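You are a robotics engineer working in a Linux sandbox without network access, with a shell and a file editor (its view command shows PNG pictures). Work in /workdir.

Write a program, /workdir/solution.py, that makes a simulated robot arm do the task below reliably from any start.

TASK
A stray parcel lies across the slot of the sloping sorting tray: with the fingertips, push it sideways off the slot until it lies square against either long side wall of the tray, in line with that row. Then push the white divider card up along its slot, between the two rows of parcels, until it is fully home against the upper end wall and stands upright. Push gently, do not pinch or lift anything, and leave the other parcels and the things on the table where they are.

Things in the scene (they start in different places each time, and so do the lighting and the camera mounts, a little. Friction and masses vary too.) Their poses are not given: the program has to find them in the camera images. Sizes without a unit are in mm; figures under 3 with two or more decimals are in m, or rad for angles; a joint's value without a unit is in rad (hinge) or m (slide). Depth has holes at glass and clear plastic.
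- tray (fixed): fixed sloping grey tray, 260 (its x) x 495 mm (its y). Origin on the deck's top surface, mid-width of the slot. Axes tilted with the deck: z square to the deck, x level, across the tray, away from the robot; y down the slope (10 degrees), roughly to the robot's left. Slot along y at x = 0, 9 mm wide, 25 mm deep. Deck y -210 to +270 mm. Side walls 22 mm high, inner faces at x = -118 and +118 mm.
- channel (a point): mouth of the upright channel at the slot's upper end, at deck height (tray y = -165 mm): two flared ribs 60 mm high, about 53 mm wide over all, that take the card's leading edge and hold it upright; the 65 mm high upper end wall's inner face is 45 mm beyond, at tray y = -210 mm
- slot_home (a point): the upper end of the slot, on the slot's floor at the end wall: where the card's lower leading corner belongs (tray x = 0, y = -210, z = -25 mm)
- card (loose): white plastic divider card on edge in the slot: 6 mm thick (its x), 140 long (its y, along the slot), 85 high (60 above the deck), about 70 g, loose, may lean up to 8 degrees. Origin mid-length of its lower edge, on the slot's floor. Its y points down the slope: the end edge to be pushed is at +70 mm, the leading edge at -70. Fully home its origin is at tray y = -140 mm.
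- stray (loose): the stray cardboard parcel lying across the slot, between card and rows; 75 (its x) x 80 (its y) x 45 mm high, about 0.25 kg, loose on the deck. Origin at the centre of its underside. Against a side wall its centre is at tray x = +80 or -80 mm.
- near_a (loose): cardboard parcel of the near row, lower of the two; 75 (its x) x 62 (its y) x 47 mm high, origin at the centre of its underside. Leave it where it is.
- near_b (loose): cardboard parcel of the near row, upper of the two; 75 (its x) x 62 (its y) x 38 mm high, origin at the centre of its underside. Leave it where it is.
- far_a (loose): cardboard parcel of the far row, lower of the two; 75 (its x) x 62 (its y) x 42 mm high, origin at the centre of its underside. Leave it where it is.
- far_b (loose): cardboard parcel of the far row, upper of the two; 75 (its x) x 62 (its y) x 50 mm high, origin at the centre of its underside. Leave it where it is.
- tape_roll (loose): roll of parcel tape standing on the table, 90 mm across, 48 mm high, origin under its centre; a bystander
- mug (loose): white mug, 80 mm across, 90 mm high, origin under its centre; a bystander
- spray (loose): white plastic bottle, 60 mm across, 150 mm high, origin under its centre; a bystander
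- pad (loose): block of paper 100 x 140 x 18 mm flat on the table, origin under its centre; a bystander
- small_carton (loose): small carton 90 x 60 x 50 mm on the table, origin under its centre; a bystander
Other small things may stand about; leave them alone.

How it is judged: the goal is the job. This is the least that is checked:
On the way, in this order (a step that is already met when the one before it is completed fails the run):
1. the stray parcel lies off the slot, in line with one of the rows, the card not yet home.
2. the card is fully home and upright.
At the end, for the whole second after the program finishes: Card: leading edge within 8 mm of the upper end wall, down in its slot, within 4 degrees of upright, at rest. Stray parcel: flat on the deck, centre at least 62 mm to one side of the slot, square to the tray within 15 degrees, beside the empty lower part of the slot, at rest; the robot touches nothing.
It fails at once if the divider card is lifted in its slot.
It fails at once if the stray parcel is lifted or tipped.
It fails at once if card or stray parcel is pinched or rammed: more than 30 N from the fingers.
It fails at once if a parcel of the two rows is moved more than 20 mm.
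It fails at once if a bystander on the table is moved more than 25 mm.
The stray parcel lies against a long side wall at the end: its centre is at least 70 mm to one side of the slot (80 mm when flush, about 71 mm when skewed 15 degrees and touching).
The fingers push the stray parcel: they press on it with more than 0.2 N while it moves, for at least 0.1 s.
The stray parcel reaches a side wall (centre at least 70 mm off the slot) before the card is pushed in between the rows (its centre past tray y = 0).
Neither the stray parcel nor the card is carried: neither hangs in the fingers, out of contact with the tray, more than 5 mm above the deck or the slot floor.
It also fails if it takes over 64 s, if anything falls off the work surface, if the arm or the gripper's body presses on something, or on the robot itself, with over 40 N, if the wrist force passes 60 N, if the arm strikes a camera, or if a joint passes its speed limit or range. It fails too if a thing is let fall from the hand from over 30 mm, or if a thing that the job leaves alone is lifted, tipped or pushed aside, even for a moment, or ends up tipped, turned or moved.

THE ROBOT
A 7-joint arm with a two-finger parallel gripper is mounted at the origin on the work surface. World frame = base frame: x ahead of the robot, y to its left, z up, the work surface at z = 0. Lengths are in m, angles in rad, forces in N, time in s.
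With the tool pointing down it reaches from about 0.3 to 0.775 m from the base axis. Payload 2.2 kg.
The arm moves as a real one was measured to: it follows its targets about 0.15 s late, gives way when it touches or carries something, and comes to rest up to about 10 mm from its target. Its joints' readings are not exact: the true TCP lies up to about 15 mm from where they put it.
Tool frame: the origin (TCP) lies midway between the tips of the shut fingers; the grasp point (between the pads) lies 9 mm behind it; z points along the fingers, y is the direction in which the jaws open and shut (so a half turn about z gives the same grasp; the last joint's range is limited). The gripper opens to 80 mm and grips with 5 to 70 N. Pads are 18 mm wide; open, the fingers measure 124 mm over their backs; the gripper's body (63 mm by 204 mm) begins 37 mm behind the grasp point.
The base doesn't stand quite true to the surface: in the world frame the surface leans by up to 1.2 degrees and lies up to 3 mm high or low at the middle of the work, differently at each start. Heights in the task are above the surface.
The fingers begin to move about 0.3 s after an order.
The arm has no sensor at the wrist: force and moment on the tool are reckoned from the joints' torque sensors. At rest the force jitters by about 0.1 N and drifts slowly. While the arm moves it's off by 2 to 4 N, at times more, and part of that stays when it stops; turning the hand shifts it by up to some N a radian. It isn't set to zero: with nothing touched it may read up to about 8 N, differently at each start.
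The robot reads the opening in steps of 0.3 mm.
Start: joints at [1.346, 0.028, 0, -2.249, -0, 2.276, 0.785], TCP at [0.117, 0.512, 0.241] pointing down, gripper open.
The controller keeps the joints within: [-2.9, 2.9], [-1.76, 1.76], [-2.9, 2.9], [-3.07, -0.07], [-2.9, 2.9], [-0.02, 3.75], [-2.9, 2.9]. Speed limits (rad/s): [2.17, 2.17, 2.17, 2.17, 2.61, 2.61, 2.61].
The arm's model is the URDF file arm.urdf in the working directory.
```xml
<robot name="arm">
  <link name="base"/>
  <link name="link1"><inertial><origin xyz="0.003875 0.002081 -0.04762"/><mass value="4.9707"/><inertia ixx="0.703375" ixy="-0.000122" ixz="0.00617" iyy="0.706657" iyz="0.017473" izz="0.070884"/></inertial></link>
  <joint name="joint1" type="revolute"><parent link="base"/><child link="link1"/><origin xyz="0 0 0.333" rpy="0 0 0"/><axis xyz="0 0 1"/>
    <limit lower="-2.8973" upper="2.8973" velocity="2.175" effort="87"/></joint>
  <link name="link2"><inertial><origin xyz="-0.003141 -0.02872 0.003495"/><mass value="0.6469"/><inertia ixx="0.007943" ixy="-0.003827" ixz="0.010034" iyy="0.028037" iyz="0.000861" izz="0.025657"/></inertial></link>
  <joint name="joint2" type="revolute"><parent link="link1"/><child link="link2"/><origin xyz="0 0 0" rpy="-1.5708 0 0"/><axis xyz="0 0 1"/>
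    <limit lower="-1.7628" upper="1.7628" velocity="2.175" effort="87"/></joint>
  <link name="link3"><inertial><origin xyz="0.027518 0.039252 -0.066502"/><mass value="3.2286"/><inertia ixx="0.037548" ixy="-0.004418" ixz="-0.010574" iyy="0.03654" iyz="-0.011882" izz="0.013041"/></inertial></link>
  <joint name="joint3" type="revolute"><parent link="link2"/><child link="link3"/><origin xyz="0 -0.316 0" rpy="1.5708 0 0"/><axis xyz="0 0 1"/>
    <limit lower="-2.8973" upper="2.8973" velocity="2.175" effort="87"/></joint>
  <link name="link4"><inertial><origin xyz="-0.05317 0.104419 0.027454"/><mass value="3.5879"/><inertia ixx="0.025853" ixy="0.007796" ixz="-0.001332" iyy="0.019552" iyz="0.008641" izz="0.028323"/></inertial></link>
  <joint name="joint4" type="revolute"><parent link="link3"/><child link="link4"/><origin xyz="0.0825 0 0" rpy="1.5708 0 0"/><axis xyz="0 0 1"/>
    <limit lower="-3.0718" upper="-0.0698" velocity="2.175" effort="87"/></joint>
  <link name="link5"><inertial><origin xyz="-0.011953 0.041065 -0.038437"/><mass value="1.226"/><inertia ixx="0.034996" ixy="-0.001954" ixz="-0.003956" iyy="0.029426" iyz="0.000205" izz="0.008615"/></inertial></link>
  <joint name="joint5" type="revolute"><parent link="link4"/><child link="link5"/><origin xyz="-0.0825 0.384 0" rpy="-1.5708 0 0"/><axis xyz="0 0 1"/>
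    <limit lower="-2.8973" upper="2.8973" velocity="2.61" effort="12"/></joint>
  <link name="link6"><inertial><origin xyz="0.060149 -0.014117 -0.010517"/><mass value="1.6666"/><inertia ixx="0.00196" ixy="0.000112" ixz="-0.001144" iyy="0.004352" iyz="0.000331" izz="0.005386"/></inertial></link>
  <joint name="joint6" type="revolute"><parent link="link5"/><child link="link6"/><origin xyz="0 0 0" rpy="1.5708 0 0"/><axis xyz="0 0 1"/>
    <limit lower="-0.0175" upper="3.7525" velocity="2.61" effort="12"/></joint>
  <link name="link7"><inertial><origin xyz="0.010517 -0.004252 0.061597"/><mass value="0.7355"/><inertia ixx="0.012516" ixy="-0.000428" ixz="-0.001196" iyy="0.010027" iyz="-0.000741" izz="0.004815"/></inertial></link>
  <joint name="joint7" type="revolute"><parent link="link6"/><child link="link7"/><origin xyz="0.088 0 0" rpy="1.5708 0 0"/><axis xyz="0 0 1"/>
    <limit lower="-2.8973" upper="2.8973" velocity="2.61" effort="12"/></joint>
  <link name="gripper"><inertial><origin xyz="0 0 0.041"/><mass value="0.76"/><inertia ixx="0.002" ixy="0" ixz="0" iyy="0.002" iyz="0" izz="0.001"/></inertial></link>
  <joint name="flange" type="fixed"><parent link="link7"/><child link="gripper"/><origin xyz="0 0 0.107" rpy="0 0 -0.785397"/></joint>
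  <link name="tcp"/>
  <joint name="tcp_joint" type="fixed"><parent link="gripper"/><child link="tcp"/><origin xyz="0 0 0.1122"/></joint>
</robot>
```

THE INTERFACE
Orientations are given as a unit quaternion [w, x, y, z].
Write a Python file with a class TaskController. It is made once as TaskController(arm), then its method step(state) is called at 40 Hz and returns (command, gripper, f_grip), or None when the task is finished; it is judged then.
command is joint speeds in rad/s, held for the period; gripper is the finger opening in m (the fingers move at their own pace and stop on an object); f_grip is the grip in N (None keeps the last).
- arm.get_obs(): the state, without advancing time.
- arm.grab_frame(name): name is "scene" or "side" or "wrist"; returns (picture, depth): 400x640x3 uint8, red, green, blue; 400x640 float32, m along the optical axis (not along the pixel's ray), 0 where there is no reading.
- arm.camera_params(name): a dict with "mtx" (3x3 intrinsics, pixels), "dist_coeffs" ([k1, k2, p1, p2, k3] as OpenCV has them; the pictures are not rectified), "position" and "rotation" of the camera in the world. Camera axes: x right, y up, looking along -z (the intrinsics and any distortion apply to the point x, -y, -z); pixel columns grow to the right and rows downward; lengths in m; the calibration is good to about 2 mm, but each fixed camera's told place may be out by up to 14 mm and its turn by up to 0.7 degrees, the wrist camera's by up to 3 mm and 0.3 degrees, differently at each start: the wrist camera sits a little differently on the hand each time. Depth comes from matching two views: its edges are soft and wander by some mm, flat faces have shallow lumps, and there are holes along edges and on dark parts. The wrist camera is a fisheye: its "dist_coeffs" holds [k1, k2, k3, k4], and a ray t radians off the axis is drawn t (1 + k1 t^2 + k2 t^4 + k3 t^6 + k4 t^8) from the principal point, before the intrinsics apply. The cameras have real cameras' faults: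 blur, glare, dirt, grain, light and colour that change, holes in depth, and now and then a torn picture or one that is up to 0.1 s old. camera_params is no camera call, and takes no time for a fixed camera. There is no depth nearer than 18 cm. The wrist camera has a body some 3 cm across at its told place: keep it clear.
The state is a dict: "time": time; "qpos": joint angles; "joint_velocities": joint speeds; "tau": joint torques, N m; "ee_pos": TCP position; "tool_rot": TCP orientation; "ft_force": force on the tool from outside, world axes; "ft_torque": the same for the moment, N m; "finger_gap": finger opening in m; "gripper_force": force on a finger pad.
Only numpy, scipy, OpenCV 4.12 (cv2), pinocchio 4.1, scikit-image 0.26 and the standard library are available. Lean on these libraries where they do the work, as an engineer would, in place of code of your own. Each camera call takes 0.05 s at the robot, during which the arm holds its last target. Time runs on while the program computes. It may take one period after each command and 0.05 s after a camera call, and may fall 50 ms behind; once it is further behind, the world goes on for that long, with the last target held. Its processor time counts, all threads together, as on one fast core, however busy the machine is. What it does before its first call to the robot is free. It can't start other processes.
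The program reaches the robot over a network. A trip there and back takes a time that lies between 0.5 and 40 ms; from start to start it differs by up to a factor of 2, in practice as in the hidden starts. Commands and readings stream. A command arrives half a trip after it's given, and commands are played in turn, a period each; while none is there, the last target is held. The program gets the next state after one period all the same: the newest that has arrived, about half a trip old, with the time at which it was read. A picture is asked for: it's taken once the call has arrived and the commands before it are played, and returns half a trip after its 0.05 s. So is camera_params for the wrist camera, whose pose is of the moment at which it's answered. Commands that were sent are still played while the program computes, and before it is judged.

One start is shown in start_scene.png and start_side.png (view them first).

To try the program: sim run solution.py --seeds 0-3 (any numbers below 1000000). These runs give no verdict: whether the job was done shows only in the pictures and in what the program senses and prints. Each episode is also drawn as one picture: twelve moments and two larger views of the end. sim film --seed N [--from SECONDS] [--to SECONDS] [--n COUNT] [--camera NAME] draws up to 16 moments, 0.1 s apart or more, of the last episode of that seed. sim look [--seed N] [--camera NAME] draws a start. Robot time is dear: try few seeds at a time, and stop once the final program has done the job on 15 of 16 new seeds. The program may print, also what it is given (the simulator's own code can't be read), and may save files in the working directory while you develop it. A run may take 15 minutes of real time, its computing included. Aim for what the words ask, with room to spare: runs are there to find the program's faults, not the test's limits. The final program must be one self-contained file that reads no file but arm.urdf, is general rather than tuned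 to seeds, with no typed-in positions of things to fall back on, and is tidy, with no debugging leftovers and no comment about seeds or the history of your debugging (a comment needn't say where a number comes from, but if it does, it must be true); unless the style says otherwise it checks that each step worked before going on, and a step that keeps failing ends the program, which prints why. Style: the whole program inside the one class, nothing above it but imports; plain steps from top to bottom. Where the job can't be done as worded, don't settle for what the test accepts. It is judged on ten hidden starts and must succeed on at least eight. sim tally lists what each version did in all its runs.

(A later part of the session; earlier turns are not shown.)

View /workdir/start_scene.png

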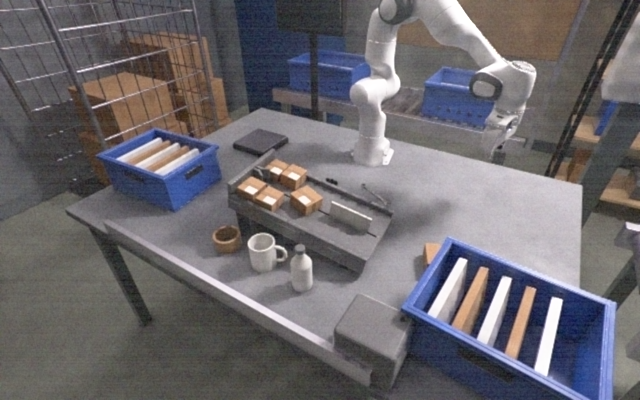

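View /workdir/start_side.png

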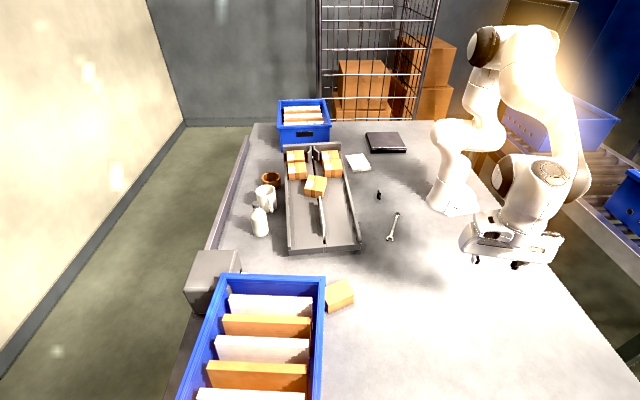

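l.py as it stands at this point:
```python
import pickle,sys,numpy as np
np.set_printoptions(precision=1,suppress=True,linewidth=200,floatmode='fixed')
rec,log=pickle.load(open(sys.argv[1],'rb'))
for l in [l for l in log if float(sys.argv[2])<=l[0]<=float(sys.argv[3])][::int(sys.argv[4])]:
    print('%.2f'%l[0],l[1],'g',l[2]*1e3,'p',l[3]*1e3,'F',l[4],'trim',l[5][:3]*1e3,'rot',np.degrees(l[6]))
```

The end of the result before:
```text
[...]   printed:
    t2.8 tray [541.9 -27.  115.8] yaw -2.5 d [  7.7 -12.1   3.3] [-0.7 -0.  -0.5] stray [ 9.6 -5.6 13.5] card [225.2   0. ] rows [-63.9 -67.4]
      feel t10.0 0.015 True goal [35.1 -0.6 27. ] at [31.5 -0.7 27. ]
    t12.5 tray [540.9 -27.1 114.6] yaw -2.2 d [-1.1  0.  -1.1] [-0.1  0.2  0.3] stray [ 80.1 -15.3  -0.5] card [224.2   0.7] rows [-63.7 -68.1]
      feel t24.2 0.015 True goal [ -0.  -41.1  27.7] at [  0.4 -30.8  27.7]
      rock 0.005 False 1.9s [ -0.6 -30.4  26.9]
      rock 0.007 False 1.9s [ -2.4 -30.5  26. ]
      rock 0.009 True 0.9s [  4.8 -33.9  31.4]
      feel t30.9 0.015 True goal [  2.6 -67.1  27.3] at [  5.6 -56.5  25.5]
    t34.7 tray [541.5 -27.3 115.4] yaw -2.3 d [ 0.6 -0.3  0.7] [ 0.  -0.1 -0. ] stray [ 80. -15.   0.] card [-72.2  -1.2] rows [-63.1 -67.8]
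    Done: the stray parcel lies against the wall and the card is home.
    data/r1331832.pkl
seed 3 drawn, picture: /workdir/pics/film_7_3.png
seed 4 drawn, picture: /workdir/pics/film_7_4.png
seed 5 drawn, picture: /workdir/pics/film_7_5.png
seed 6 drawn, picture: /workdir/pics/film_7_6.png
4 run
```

```bash
cd /workdir; python3 l.py data/r1331832.pkl 16.5 19 5; python3 l.py data/r1331832.pkl 23.4 32.5 4; python3 l.py data/r1331832.pkl 9.6 11.4 4;  sim film --seed 6 --from 23.5 --to 31 --n 16 --camera wrist
```

```text
16.52 feel4 g [  0.5 265.2  33.5] p [  0.2 265.0  46.2] F [-0.8  1.4  0.0] trim [3.6 1.2 0.1] rot [-0.0  0.0 -0.1]
16.64 after4 g [  0.5 265.2  32.0] p [ -0.1 265.0  38.9] F [-0.3  1.2  0.0] trim [ 3.8  1.1 -0.6] rot [-0.1  0.1  0.0]
16.77 after4 g [  0.5 265.2  32.0] p [  0.0 265.1  33.2] F [-1.2  0.6 -1.0] trim [ 3.9  1.0 -1.5] rot [-0.1  0.2  0.0]
16.89 after4 g [  0.5 265.2  32.0] p [  0.1 265.3  31.9] F [-1.9  0.7 -0.5] trim [ 4.1  1.0 -1.5] rot [-0.1  0.2  0.0]
17.02 after4 g [  0.5 265.2  32.0] p [  0.2 265.4  31.9] F [-1.8  0.9 -0.7] trim [ 4.2  0.9 -1.5] rot [-0.1  0.2  0.0]
17.14 feel5 g [  0.5 260.2  31.9] p [  0.2 265.4  31.9] F [-1.5  1.1 -0.4] trim [ 4.3  0.9 -1.4] rot [-0.1  0.2  0.0]
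17.27 feel5 g [  0.4 254.0  31.8] p [  0.9 264.0  31.7] F [-2.5  2.5 -0.7] trim [ 4.3  0.9 -1.4] rot [0.0 0.2 0.1]
17.39 feel5 g [  0.4 247.8  31.8] p [  3.1 259.2  30.8] F [-0.9  2.2  0.5] trim [ 3.6  1.0 -1.1] rot [0.3 0.4 0.4]
17.52 feel5 g [  0.4 241.5  31.7] p [  4.4 253.7  28.9] F [-1.4  1.8 -0.5] trim [ 2.3  1.2 -0.3] rot [0.7 0.4 0.7]
17.64 feel5 g [  0.4 235.3  31.6] p [  4.4 248.9  27.3] F [-1.8  2.9 -1.3] trim [0.8 1.6 1.1] rot [0.9 0.4 0.9]
17.77 feel5 g [  0.4 229.1  31.5] p [  3.8 243.1  28.1] F [-1.4  3.2 -0.2] trim [-0.6  1.9  2.6] rot [0.8 0.4 0.9]
17.89 feel5 g [  0.4 222.8  31.4] p [  2.7 236.7  30.2] F [-0.4  2.7 -0.4] trim [-1.6  2.1  3.4] rot [0.5 0.3 0.7]
18.02 feel5 g [  0.4 216.6  31.3] p [  1.3 230.0  32.0] F [-2.1  2.4 -1.2] trim [-2.2  2.1  3.5] rot [0.2 0.1 0.4]
18.14 feel5 g [  0.4 210.4  31.2] p [  0.1 223.6  32.5] F [-2.2  2.3  0.0] trim [-2.2  2.1  3.1] rot [-0.0  0.0  0.2]
18.27 feel5 g [  0.4 204.1  31.1] p [ -0.5 217.3  32.0] F [-1.8  2.5  0.5] trim [-2.0  2.0  2.7] rot [-0.1 -0.0 -0.0]
18.39 feel5 g [  0.4 197.9  31.1] p [ -0.4 211.3  31.8] F [-1.4  2.7  0.7] trim [-1.6  1.9  2.5] rot [-0.2 -0.0 -0.1]
18.52 feel5 g [  0.3 191.7  31.0] p [ -0.1 205.2  31.6] F [-1.2  2.4  0.7] trim [-1.4  1.9  2.3] rot [-0.1 -0.0 -0.1]
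18.64 feel5 g [  0.3 185.4  30.9] p [  0.2 198.9  31.2] F [-2.1  2.7 -0.4] trim [-1.3  1.8  2.2] rot [-0.1 -0.0 -0.1]
18.77 feel5 g [  0.3 179.2  30.8] p [  0.4 192.7  30.9] F [-1.5  2.2 -0.6] trim [-1.3  1.8  2.2] rot [-0.0 -0.0 -0.1]
18.89 feel5 g [  0.3 173.0  30.7] p [  0.5 186.4  30.7] F [-0.7  2.3 -0.7] trim [-1.3  1.9  2.2] rot [ 0.0 -0.0 -0.0]
23.42 feel6 g [  0.0 -29.1  27.9] p [ -0.0 -23.0  27.8] F [-1.9  2.2  0.2] trim [-1.5  2.0  3.0] rot [ 0.0  0.0 -0.0]
23.52 feel6 g [  0.0 -30.6  27.8] p [  0.1 -24.8  27.8] F [-2.2  1.5 -1.1] trim [-1.5  2.0  3.1] rot [ 0.0  0.0 -0.0]
23.62 feel6 g [  0.0 -32.1  27.8] p [  0.2 -26.5  27.7] F [-1.6  1.8 -0.1] trim [-1.5  2.0  3.1] rot [0.0 0.0 0.0]
23.72 feel6 g [ -0.0 -33.6  27.8] p [  0.2 -28.1  27.7] F [-2.1  2.0 -0.2] trim [-1.6  2.1  3.2] rot [0.0 0.0 0.0]
23.82 feel6 g [ -0.0 -35.1  27.8] p [  0.1 -29.6  27.7] F [-1.9  3.2 -0.9] trim [-1.6  2.1  3.2] rot [0.0 0.0 0.0]
23.92 feel6 g [  0.0 -36.6  27.7] p [  0.3 -30.4  27.7] F [-1.0  3.5 -2.0] trim [-1.7  2.1  3.2] rot [-0.0  0.1 -0.0]
24.02 feel6 g [  0.0 -38.1  27.7] p [  0.2 -30.5  27.6] F [-0.6  4.4 -1.5] trim [-1.8  2.1  3.3] rot [-0.1  0.1 -0.1]
24.12 feel6 g [  0.0 -39.6  27.7] p [  0.3 -30.6  27.7] F [-0.6  5.0 -1.5] trim [-1.9  2.1  3.3] rot [-0.2  0.1 -0.1]
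24.22 feel6 g [ -0.0 -41.1  27.7] p [  0.4 -30.8  27.7] F [-0.9  6.0 -1.1] trim [-2.0  2.1  3.3] rot [-0.2  0.1 -0.2]
24.32 rock g [ -0.0 -40.2  27.7] p [  0.5 -30.9  27.7] F [-0.2  7.0 -1.6] trim [-2.0  2.1  3.3] rot [-0.3  0.2 -0.2]
24.42 rock g [ -0.0 -38.7  27.7] p [  0.5 -30.9  27.7] F [-0.4  5.8 -1.3] trim [-2.0  2.1  3.3] rot [-0.3  0.2 -0.2]
24.52 rock g [ -0.0 -38.2  27.7] p [  0.4 -30.7  27.7] F [-0.4  4.6 -1.5] trim [-2.0  2.1  3.3] rot [-0.4  0.2 -0.2]
24.62 rock g [  1.9 -38.2  27.7] p [  0.4 -30.6  27.7] F [-0.5  4.3 -1.5] trim [-2.1  2.1  3.3] rot [-0.4  0.2 -0.2]
24.72 rock g [  3.6 -38.2  27.7] p [  0.4 -30.6  27.7] F [-0.7  4.0 -1.5] trim [-2.2  2.1  3.3] rot [-0.4  0.2 -0.3]
24.82 rock g [  4.7 -38.2  27.7] p [  0.4 -30.6  27.7] F [-0.9  3.8 -1.2] trim [-1.8  2.1  3.3] rot [-0.4  0.2 -0.3]
24.92 rock g [  5.0 -38.2  27.7] p [  0.6 -30.6  27.8] F [-0.9  4.0 -1.3] trim [-1.0  2.1  3.3] rot [-0.3  0.2 -0.3]
25.02 rock g [  4.6 -38.2  27.7] p [  1.2 -30.6  28.3] F [-1.6  3.9 -0.9] trim [0.1 2.0 3.2] rot [-0.3  0.3 -0.3]
25.12 rock g [  3.4 -38.2  27.7] p [  2.1 -30.6  29.0] F [-1.0  4.3 -0.2] trim [1.1 1.9 2.9] rot [-0.4  0.4 -0.3]
25.22 rock g [  1.7 -38.2  27.7] p [  2.3 -30.6  29.2] F [-2.0  4.7 -0.4] trim [1.8 1.8 2.4] rot [-0.4  0.4 -0.3]
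25.32 rock g [ -0.2 -38.2  27.7] p [  2.3 -30.6  29.2] F [-2.2  4.8 -0.0] trim [2.1 1.7 2.0] rot [-0.3  0.4 -0.3]
25.42 rock g [ -2.2 -38.2  27.7] p [  2.3 -30.6  29.2] F [-2.0  4.9 -0.0] trim [2.0 1.6 1.6] rot [-0.3  0.4 -0.4]
25.52 rock g [ -3.7 -38.2  27.7] p [  2.1 -30.6  29.0] F [-1.2  4.8 -0.3] trim [1.3 1.5 1.2] rot [-0.3  0.4 -0.4]
25.62 rock g [ -4.7 -38.2  27.7] p [  1.2 -30.6  28.3] F [-0.6  5.0 -0.8] trim [0.3 1.5 0.9] rot [-0.3  0.2 -0.5]
25.72 rock g [ -5.0 -38.2  27.7] p [ -0.0 -30.5  27.2] F [-1.2  4.3  2.0] trim [-0.9  1.6  0.9] rot [-0.2  0.1 -0.6]
25.82 rock g [ -4.4 -38.2  27.7] p [ -0.0 -30.4  27.2] F [-0.6  3.9  2.0] trim [-2.3  1.7  1.1] rot [-0.2  0.1 -0.6]
25.92 rock g [ -3.2 -38.2  27.7] p [ -0.2 -30.4  27.1] F [-0.7  3.6  2.1] trim [-3.8  1.8  1.2] rot [-0.1  0.0 -0.7]
26.02 rock g [ -1.5 -38.2  27.7] p [ -0.4 -30.4  26.9] F [-1.2  3.3  1.7] trim [-5.0  1.8  1.4] rot [-0.1  0.0 -0.6]
26.12 rock g [ -0.0 -38.2  27.7] p [ -0.6 -30.4  26.9] F [-1.0  3.7  1.8] trim [-5.7  1.9  1.6] rot [-0.1  0.0 -0.5]
26.22 rock g [ -0.0 -38.0  27.7] p [ -0.7 -30.4  26.9] F [-0.9  3.7  1.8] trim [-5.7  1.9  1.6] rot [-0.1  0.0 -0.4]
26.32 rock g [ -0.0 -37.8  27.7] p [ -0.8 -30.3  26.9] F [-1.0  3.3  1.5] trim [-5.7  1.9  1.6] rot [-0.1  0.1 -0.3]
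26.42 rock g [  0.7 -37.7  27.7] p [ -0.9 -30.3  26.9] F [-0.8  2.9  1.5] trim [-5.6  1.9  1.7] rot [-0.1  0.0 -0.3]
26.52 rock g [  3.3 -37.7  27.7] p [ -1.0 -30.3  26.8] F [-0.9  3.0  1.3] trim [-5.3  2.0  2.0] rot [-0.1  0.0 -0.3]
26.62 rock g [  5.5 -37.7  27.7] p [ -0.9 -30.3  26.9] F [-1.6  3.4  0.9] trim [-4.8  2.0  2.2] rot [-0.1  0.1 -0.3]
26.72 rock g [  6.7 -37.7  27.7] p [ -0.4 -30.4  27.4] F [-0.6  3.5 -0.6] trim [-3.7  2.0  2.3] rot [-0.1  0.1 -0.3]
26.82 rock g [  6.9 -37.7  27.7] p [  0.7 -30.5  28.4] F [-1.6  4.4 -0.9] trim [-2.2  1.9  2.2] rot [-0.0  0.2 -0.3]
26.92 rock g [  6.1 -37.7  27.7] p [  2.1 -30.5  29.9] F [-2.9  4.7 -0.7] trim [-0.7  1.7  1.8] rot [ 0.0  0.3 -0.2]
27.02 rock g [  4.2 -37.7  27.7] p [  2.2 -30.6  30.3] F [-2.6  4.2 -1.4] trim [0.7 1.5 1.0] rot [ 0.1  0.2 -0.2]
27.12 rock g [  1.7 -37.7  27.7] p [  2.2 -30.6  30.0] F [-2.8  3.8 -0.9] trim [1.9 1.3 0.3] rot [ 0.2  0.1 -0.2]
27.22 rock g [ -1.0 -37.7  27.7] p [  2.1 -30.6  29.5] F [-1.6  4.1 -0.3] trim [ 2.6  1.2 -0.3] rot [ 0.2  0.1 -0.2]
27.32 rock g [ -3.7 -37.7  27.7] p [  1.9 -30.7  28.7] F [-1.1  4.3  0.2] trim [ 2.6  1.1 -0.7] rot [ 0.2  0.0 -0.1]
27.42 rock g [ -5.7 -37.7  27.7] p [  1.6 -30.7  28.1] F [-1.1  4.6  0.2] trim [ 1.9  1.1 -0.9] rot [ 0.2 -0.0 -0.0]
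27.52 rock g [ -6.8 -37.7  27.7] p [  0.6 -30.7  27.2] F [-0.5  4.6 -0.2] trim [ 0.5  1.2 -0.9] rot [ 0.2 -0.1  0.1]
27.62 rock g [ -6.9 -37.7  27.7] p [ -0.0 -30.6  26.7] F [-0.5  4.8  3.2] trim [-1.1  1.3 -0.6] rot [ 0.2 -0.2  0.1]
27.72 rock g [ -5.9 -37.7  27.7] p [ -0.3 -30.6  26.5] F [-1.3  4.7  2.8] trim [-3.1  1.4 -0.3] rot [ 0.2 -0.2  0.2]
27.82 rock g [ -3.9 -37.7  27.7] p [ -1.2 -30.5  25.9] F [-2.1  4.9  2.8] trim [-4.9  1.6  0.2] rot [ 0.2 -0.3  0.2]
27.92 rock g [ -1.4 -37.7  27.7] p [ -2.0 -30.5  25.9] F [-1.5  4.4  2.1] trim [-6.2  1.8  0.7] rot [ 0.2 -0.3  0.2]
28.02 rock g [ -0.0 -37.7  27.7] p [ -2.4 -30.5  26.0] F [-1.1  4.6  0.9] trim [-6.5  1.8  1.0] rot [ 0.2 -0.3  0.2]
28.12 rock g [ -0.0 -37.7  27.7] p [ -2.4 -30.5  26.1] F [-1.1  4.3  0.9] trim [-6.5  1.8  1.0] rot [ 0.2 -0.3  0.2]
28.22 rock g [ -0.0 -37.7  27.7] p [ -2.4 -30.5  26.0] F [-1.1  4.3  0.9] trim [-6.5  1.8  1.0] rot [ 0.2 -0.3  0.2]
28.32 rock g [  1.8 -37.7  27.7] p [ -2.4 -30.5  26.0] F [-1.0  4.3  1.0] trim [-6.0  1.9  1.3] rot [ 0.2 -0.3  0.2]
28.42 rock g [  5.1 -37.7  27.7] p [ -2.4 -30.5  26.1] F [-1.0  4.5  0.4] trim [-5.3  1.9  1.8] rot [ 0.2 -0.3  0.2]
28.52 rock g [  7.6 -37.7  27.7] p [ -1.9 -30.6  26.4] F [-1.3  4.9 -1.8] trim [-4.2  2.0  2.2] rot [ 0.2 -0.3  0.2]
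28.62 rock g [  8.9 -37.7  27.7] p [ -0.4 -30.6  27.6] F [-0.6  4.4 -1.7] trim [-2.5  1.9  2.4] rot [ 0.2 -0.1  0.2]
28.72 rock g [  8.8 -37.7  27.7] p [  1.9 -30.6  29.5] F [-3.0  4.7 -3.1] trim [-0.7  1.8  2.1] rot [0.1 0.2 0.2]
28.82 rock g [  7.3 -37.7  27.7] p [  3.6 -31.8  30.8] F [-1.8  1.6 -0.4] trim [1.1 1.6 1.3] rot [0.1 0.4 0.3]
28.92 feel7 g [  6.0 -38.5  27.7] p [  5.0 -34.5  31.5] F [-3.0  2.2 -1.1] trim [2.3 1.3 0.2] rot [0.1 0.6 0.6]
29.02 feel7 g [  5.9 -40.0  27.7] p [  4.9 -35.5  30.9] F [-1.8  1.7 -0.7] trim [ 3.0  1.1 -0.8] rot [0.1 0.6 0.7]
29.12 feel7 g [  5.7 -41.4  27.6] p [  4.9 -35.8  29.9] F [-1.9  1.7 -0.2] trim [ 3.4  0.9 -1.6] rot [0.1 0.5 0.7]
29.22 feel7 g [  5.5 -42.9  27.6] p [  5.3 -36.6  29.2] F [-1.6  2.0 -0.1] trim [ 3.6  0.8 -2.1] rot [0.1 0.4 0.7]
29.32 feel7 g [  5.3 -44.4  27.6] p [  5.6 -38.1  28.4] F [-2.3  3.1  0.2] trim [ 3.7  0.7 -2.4] rot [0.1 0.2 0.5]
29.42 feel7 g [  5.1 -45.9  27.6] p [  5.7 -39.9  27.9] F [-2.7  2.5  0.5] trim [ 3.6  0.7 -2.6] rot [0.1 0.1 0.4]
29.52 feel7 g [  5.0 -47.4  27.6] p [  5.6 -41.6  27.6] F [-1.1  2.5  0.2] trim [ 3.6  0.7 -2.6] rot [ 0.1 -0.1  0.3]
29.62 feel7 g [  4.8 -48.9  27.5] p [  5.5 -43.1  27.3] F [-0.1  3.3 -0.5] trim [ 3.5  0.7 -2.5] rot [ 0.1 -0.2  0.2]
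29.72 feel7 g [  4.6 -50.4  27.5] p [  5.4 -44.5  27.0] F [-0.6  1.6  0.1] trim [ 3.3  0.8 -2.4] rot [ 0.1 -0.3  0.1]
29.82 feel7 g [  4.4 -51.8  27.5] p [  5.2 -45.9  26.8] F [-1.4  1.9  1.0] trim [ 3.2  0.8 -2.2] rot [ 0.1 -0.4  0.1]
29.92 feel7 g [  4.3 -53.3  27.5] p [  5.1 -47.3  26.5] F [-2.7  2.7  1.1] trim [ 3.0  0.9 -1.9] rot [ 0.1 -0.4  0.1]
30.02 feel7 g [  4.1 -54.8  27.5] p [  5.0 -48.7  26.2] F [-1.6  3.6  1.4] trim [ 2.9  0.9 -1.6] rot [ 0.1 -0.5  0.2]
30.12 feel7 g [  3.9 -56.3  27.4] p [  4.9 -50.1  25.9] F [-1.9  3.5  0.6] trim [ 2.7  1.0 -1.1] rot [ 0.1 -0.5  0.2]
30.22 feel7 g [  3.7 -57.8  27.4] p [  4.7 -51.5  25.6] F [-1.5  2.7  0.0] trim [ 2.5  1.1 -0.6] rot [ 0.1 -0.6  0.3]
30.32 feel7 g [  3.5 -59.3  27.4] p [  4.6 -52.8  25.4] F [-1.5  2.0 -1.0] trim [ 2.3  1.3 -0.1] rot [ 0.1 -0.6  0.3]
30.42 feel7 g [  3.4 -60.8  27.4] p [  4.6 -54.1  25.2] F [-1.6  2.5  0.4] trim [2.0 1.4 0.6] rot [ 0.1 -0.6  0.4]
30.52 feel7 g [  3.2 -62.2  27.4] p [  5.0 -55.4  25.0] F [-1.9  2.8  0.6] trim [1.7 1.6 1.3] rot [ 0.0 -0.5  0.4]
30.62 feel7 g [  3.0 -63.7  27.3] p [  5.6 -56.5  25.2] F [-2.4  5.7 -1.1] trim [1.1 1.7 1.9] rot [-0.1 -0.4  0.3]
30.72 feel7 g [  2.8 -65.2  27.3] p [  5.7 -56.4  25.2] F [-2.1  4.7 -0.9] trim [0.3 1.9 2.5] rot [-0.1 -0.3  0.3]
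30.82 feel7 g [  2.7 -66.7  27.3] p [  5.6 -56.5  25.4] F [-1.3  5.7 -0.9] trim [-0.4  2.0  3.1] rot [-0.2 -0.2  0.2]
30.92 after7 g [  2.6 -65.1  27.3] p [  5.3 -56.5  25.8] F [-1.8  6.9 -0.2] trim [-0.6  2.0  3.3] rot [-0.3 -0.0  0.1]
31.02 after7 g [  2.6 -59.1  27.3] p [  4.5 -56.4  26.1] F [-2.1  6.8 -0.4] trim [-0.6  2.0  3.3] rot [-0.4  0.1 -0.0]
31.12 after7 g [  2.6 -55.9  27.3] p [  3.9 -56.0  26.5] F [-2.3  3.4 -0.6] trim [-0.6  2.0  3.3] rot [-0.3  0.1 -0.2]
31.22 after7 g [  2.6 -54.0  28.5] p [  4.0 -55.0  26.9] F [-2.3  1.5 -0.1] trim [-0.6  2.0  3.3] rot [-0.3  0.1 -0.4]
31.32 after7 g [  2.6 -49.3  31.4] p [  4.2 -53.3  27.2] F [-2.3  1.5  0.3] trim [-0.6  2.0  3.3] rot [-0.3  0.1 -0.6]
31.42 after7 g [  2.6 -43.9  34.8] p [  4.6 -50.8  28.2] F [-2.3  1.3 -1.5] trim [-0.6  2.0  3.3] rot [-0.4  0.1 -0.9]
31.52 after7 g [  2.6 -40.4  37.0] p [  5.6 -46.2  30.7] F [-3.4  0.6 -0.9] trim [-0.6  2.0  3.3] rot [-0.5  0.3 -1.3]
31.62 after7 g [  2.6 -39.9  38.2] p [  6.8 -40.8  34.1] F [-1.5  2.2 -0.6] trim [-1.2  1.8  3.3] rot [-0.6  0.6 -1.9]
31.72 after7 g [  2.6 -39.9  45.2] p [  7.6 -37.2  36.6] F [-2.3  1.9 -0.8] trim [-2.7  1.1  3.5] rot [-0.6  0.8 -2.2]
31.82 after7 g [  2.6 -39.9  57.7] p [  7.5 -37.2  38.3] F [-2.3  2.1 -1.9] trim [-4.2  0.3  3.6] rot [-0.5  0.9 -2.1]
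31.92 after7 g [  2.6 -39.9  73.1] p [  6.6 -39.6  43.5] F [-3.0  1.6 -2.1] trim [-5.5  0.0  3.7] rot [-0.1  0.9 -1.8]
32.02 after7 g [  2.6 -39.9  88.1] p [  5.8 -41.4  55.7] F [-1.8  2.3 -0.6] trim [-6.6  0.3  3.7] rot [ 0.2  1.0 -1.1]
32.12 after7 g [  2.6 -39.9  99.4] p [  5.0 -41.7  73.5] F [-2.2  2.0 -0.5] trim [-7.4  0.9  3.6] rot [ 0.6  1.2 -0.2]
32.22 after7 g [  2.6 -39.9 104.8] p [  3.4 -40.9  91.2] F [-1.9  1.8  0.6] trim [-7.8  1.3  3.5] rot [0.7 1.3 0.6]
32.32 after7 g [  2.5 -39.8 105.7] p [  1.0 -40.2 103.7] F [-2.2  0.9  1.1] trim [-7.8  1.4  3.5] rot [0.7 1.0 0.6]
32.42 after7 g [  1.7 -39.3 109.0] p [ -1.0 -40.1 108.3] F [-0.9  2.0  0.6] trim [-7.8  1.4  3.5] rot [ 0.9  0.0 -0.6]
9.60 feel3 g [29.5 -0.6 27.0] p [27.1 -0.9 27.0] F [-0.3 -1.3  2.6] trim [ 4.4 -0.1 -3.4] rot [ 0.0 -0.1  0.0]
9.70 feel3 g [31.0 -0.6 27.0] p [28.5 -0.8 27.0] F [-0.9 -1.1  2.3] trim [ 4.4 -0.0 -3.4] rot [ 0.0 -0.0  0.0]
9.80 feel3 g [32.5 -0.6 27.0] p [30.0 -0.7 27.0] F [-1.3 -1.0  2.1] trim [ 4.4  0.0 -3.4] rot [ 0.0 -0.0  0.0]
9.90 feel3 g [34.0 -0.6 27.0] p [31.5 -0.7 26.9] F [-3.6 -0.8  3.7] trim [ 4.4  0.1 -3.4] rot [ 0.0 -0.0 -0.0]
10.00 after3 g [34.9 -0.6 27.0] p [31.5 -0.8 27.0] F [-3.9  0.3  2.7] trim [ 4.4  0.1 -3.3] rot [ 0.0 -0.2  0.0]
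10.10 after3 g [30.8 -0.6 27.0] p [31.6 -0.9 27.0] F [-5.3  0.4  4.0] trim [ 4.4  0.1 -3.3] rot [ 0.1 -0.4  0.0]
10.20 after3 g [25.9 -0.6 27.0] p [31.6 -0.9 27.0] F [-4.0 -0.1  4.1] trim [ 4.4  0.1 -3.3] rot [ 0.1 -0.4  0.0]
10.30 after3 g [24.6 -0.6 27.3] p [31.3 -0.9 26.8] F [-0.3 -0.3  1.9] trim [ 4.4  0.1 -3.3] rot [ 0.1 -0.5  0.0]
10.40 after3 g [21.1 -0.6 29.5] p [30.2 -0.7 25.8] F [-0.6 -1.5  0.9] trim [ 4.4  0.1 -3.3] rot [ 0.1 -0.6  0.0]
10.50 after3 g [15.7 -0.6 32.9] p [29.1 -0.6 25.0] F [ 0.8 -0.8  1.2] trim [ 4.4  0.1 -3.3] rot [ 0.1 -0.7  0.0]
10.60 after3 g [11.0 -0.6 35.8] p [27.9 -0.4 24.0] F [ 0.8 -1.2  0.9] trim [ 4.4  0.1 -3.3] rot [ 0.0 -0.9  0.0]
10.70 after3 g [ 9.1 -0.6 37.0] p [25.4 -0.0 24.0] F [-0.3 -1.4  1.4] trim [ 4.4  0.1 -3.3] rot [ 0.0 -1.0 -0.0]
10.80 after3 g [ 9.1 -0.6 40.6] p [22.2  0.2 26.2] F [ 1.0 -0.7  0.3] trim [ 0.9  0.0 -3.3] rot [ 0.0 -1.0 -0.1]
10.90 after3 g [ 9.1 -0.6 50.7] p [19.2 -0.1 29.1] F [ 0.1 -2.0 -0.8] trim [-2.5 -0.0 -3.3] rot [-0.0 -0.9 -0.1]
11.00 after3 g [ 9.1 -0.6 65.1] p [16.6 -0.4 33.5] F [ 1.4 -1.3 -0.4] trim [-5.0 -0.0 -3.3] rot [-0.0 -0.7 -0.2]
11.10 after3 g [ 9.1 -0.6 80.8] p [15.7 -0.5 43.0] F [ 0.4 -1.5 -1.3] trim [-7.0  0.0 -3.3] rot [-0.1  0.0 -0.3]
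11.20 after3 g [ 9.1 -0.6 94.3] p [14.7 -0.7 58.1] F [ 2.4 -1.0 -0.3] trim [-8.8  0.1 -3.3] rot [-0.1  0.6 -0.2]
11.30 after3 g [  9.1  -0.6 102.9] p [12.8 -1.3 75.8] F [-0.0 -1.9  0.4] trim [-10.1   0.3  -3.3] rot [-0.0  0.8  0.0]
11.40 after3 g [  8.9  -0.7 105.6] p [ 9.7 -2.0 91.4] F [ 1.1 -1.7  1.5] trim [-10.6   0.5  -3.4] rot [0.0 0.8 0.3]
picture: /workdir/pics/part_1_6.png
```

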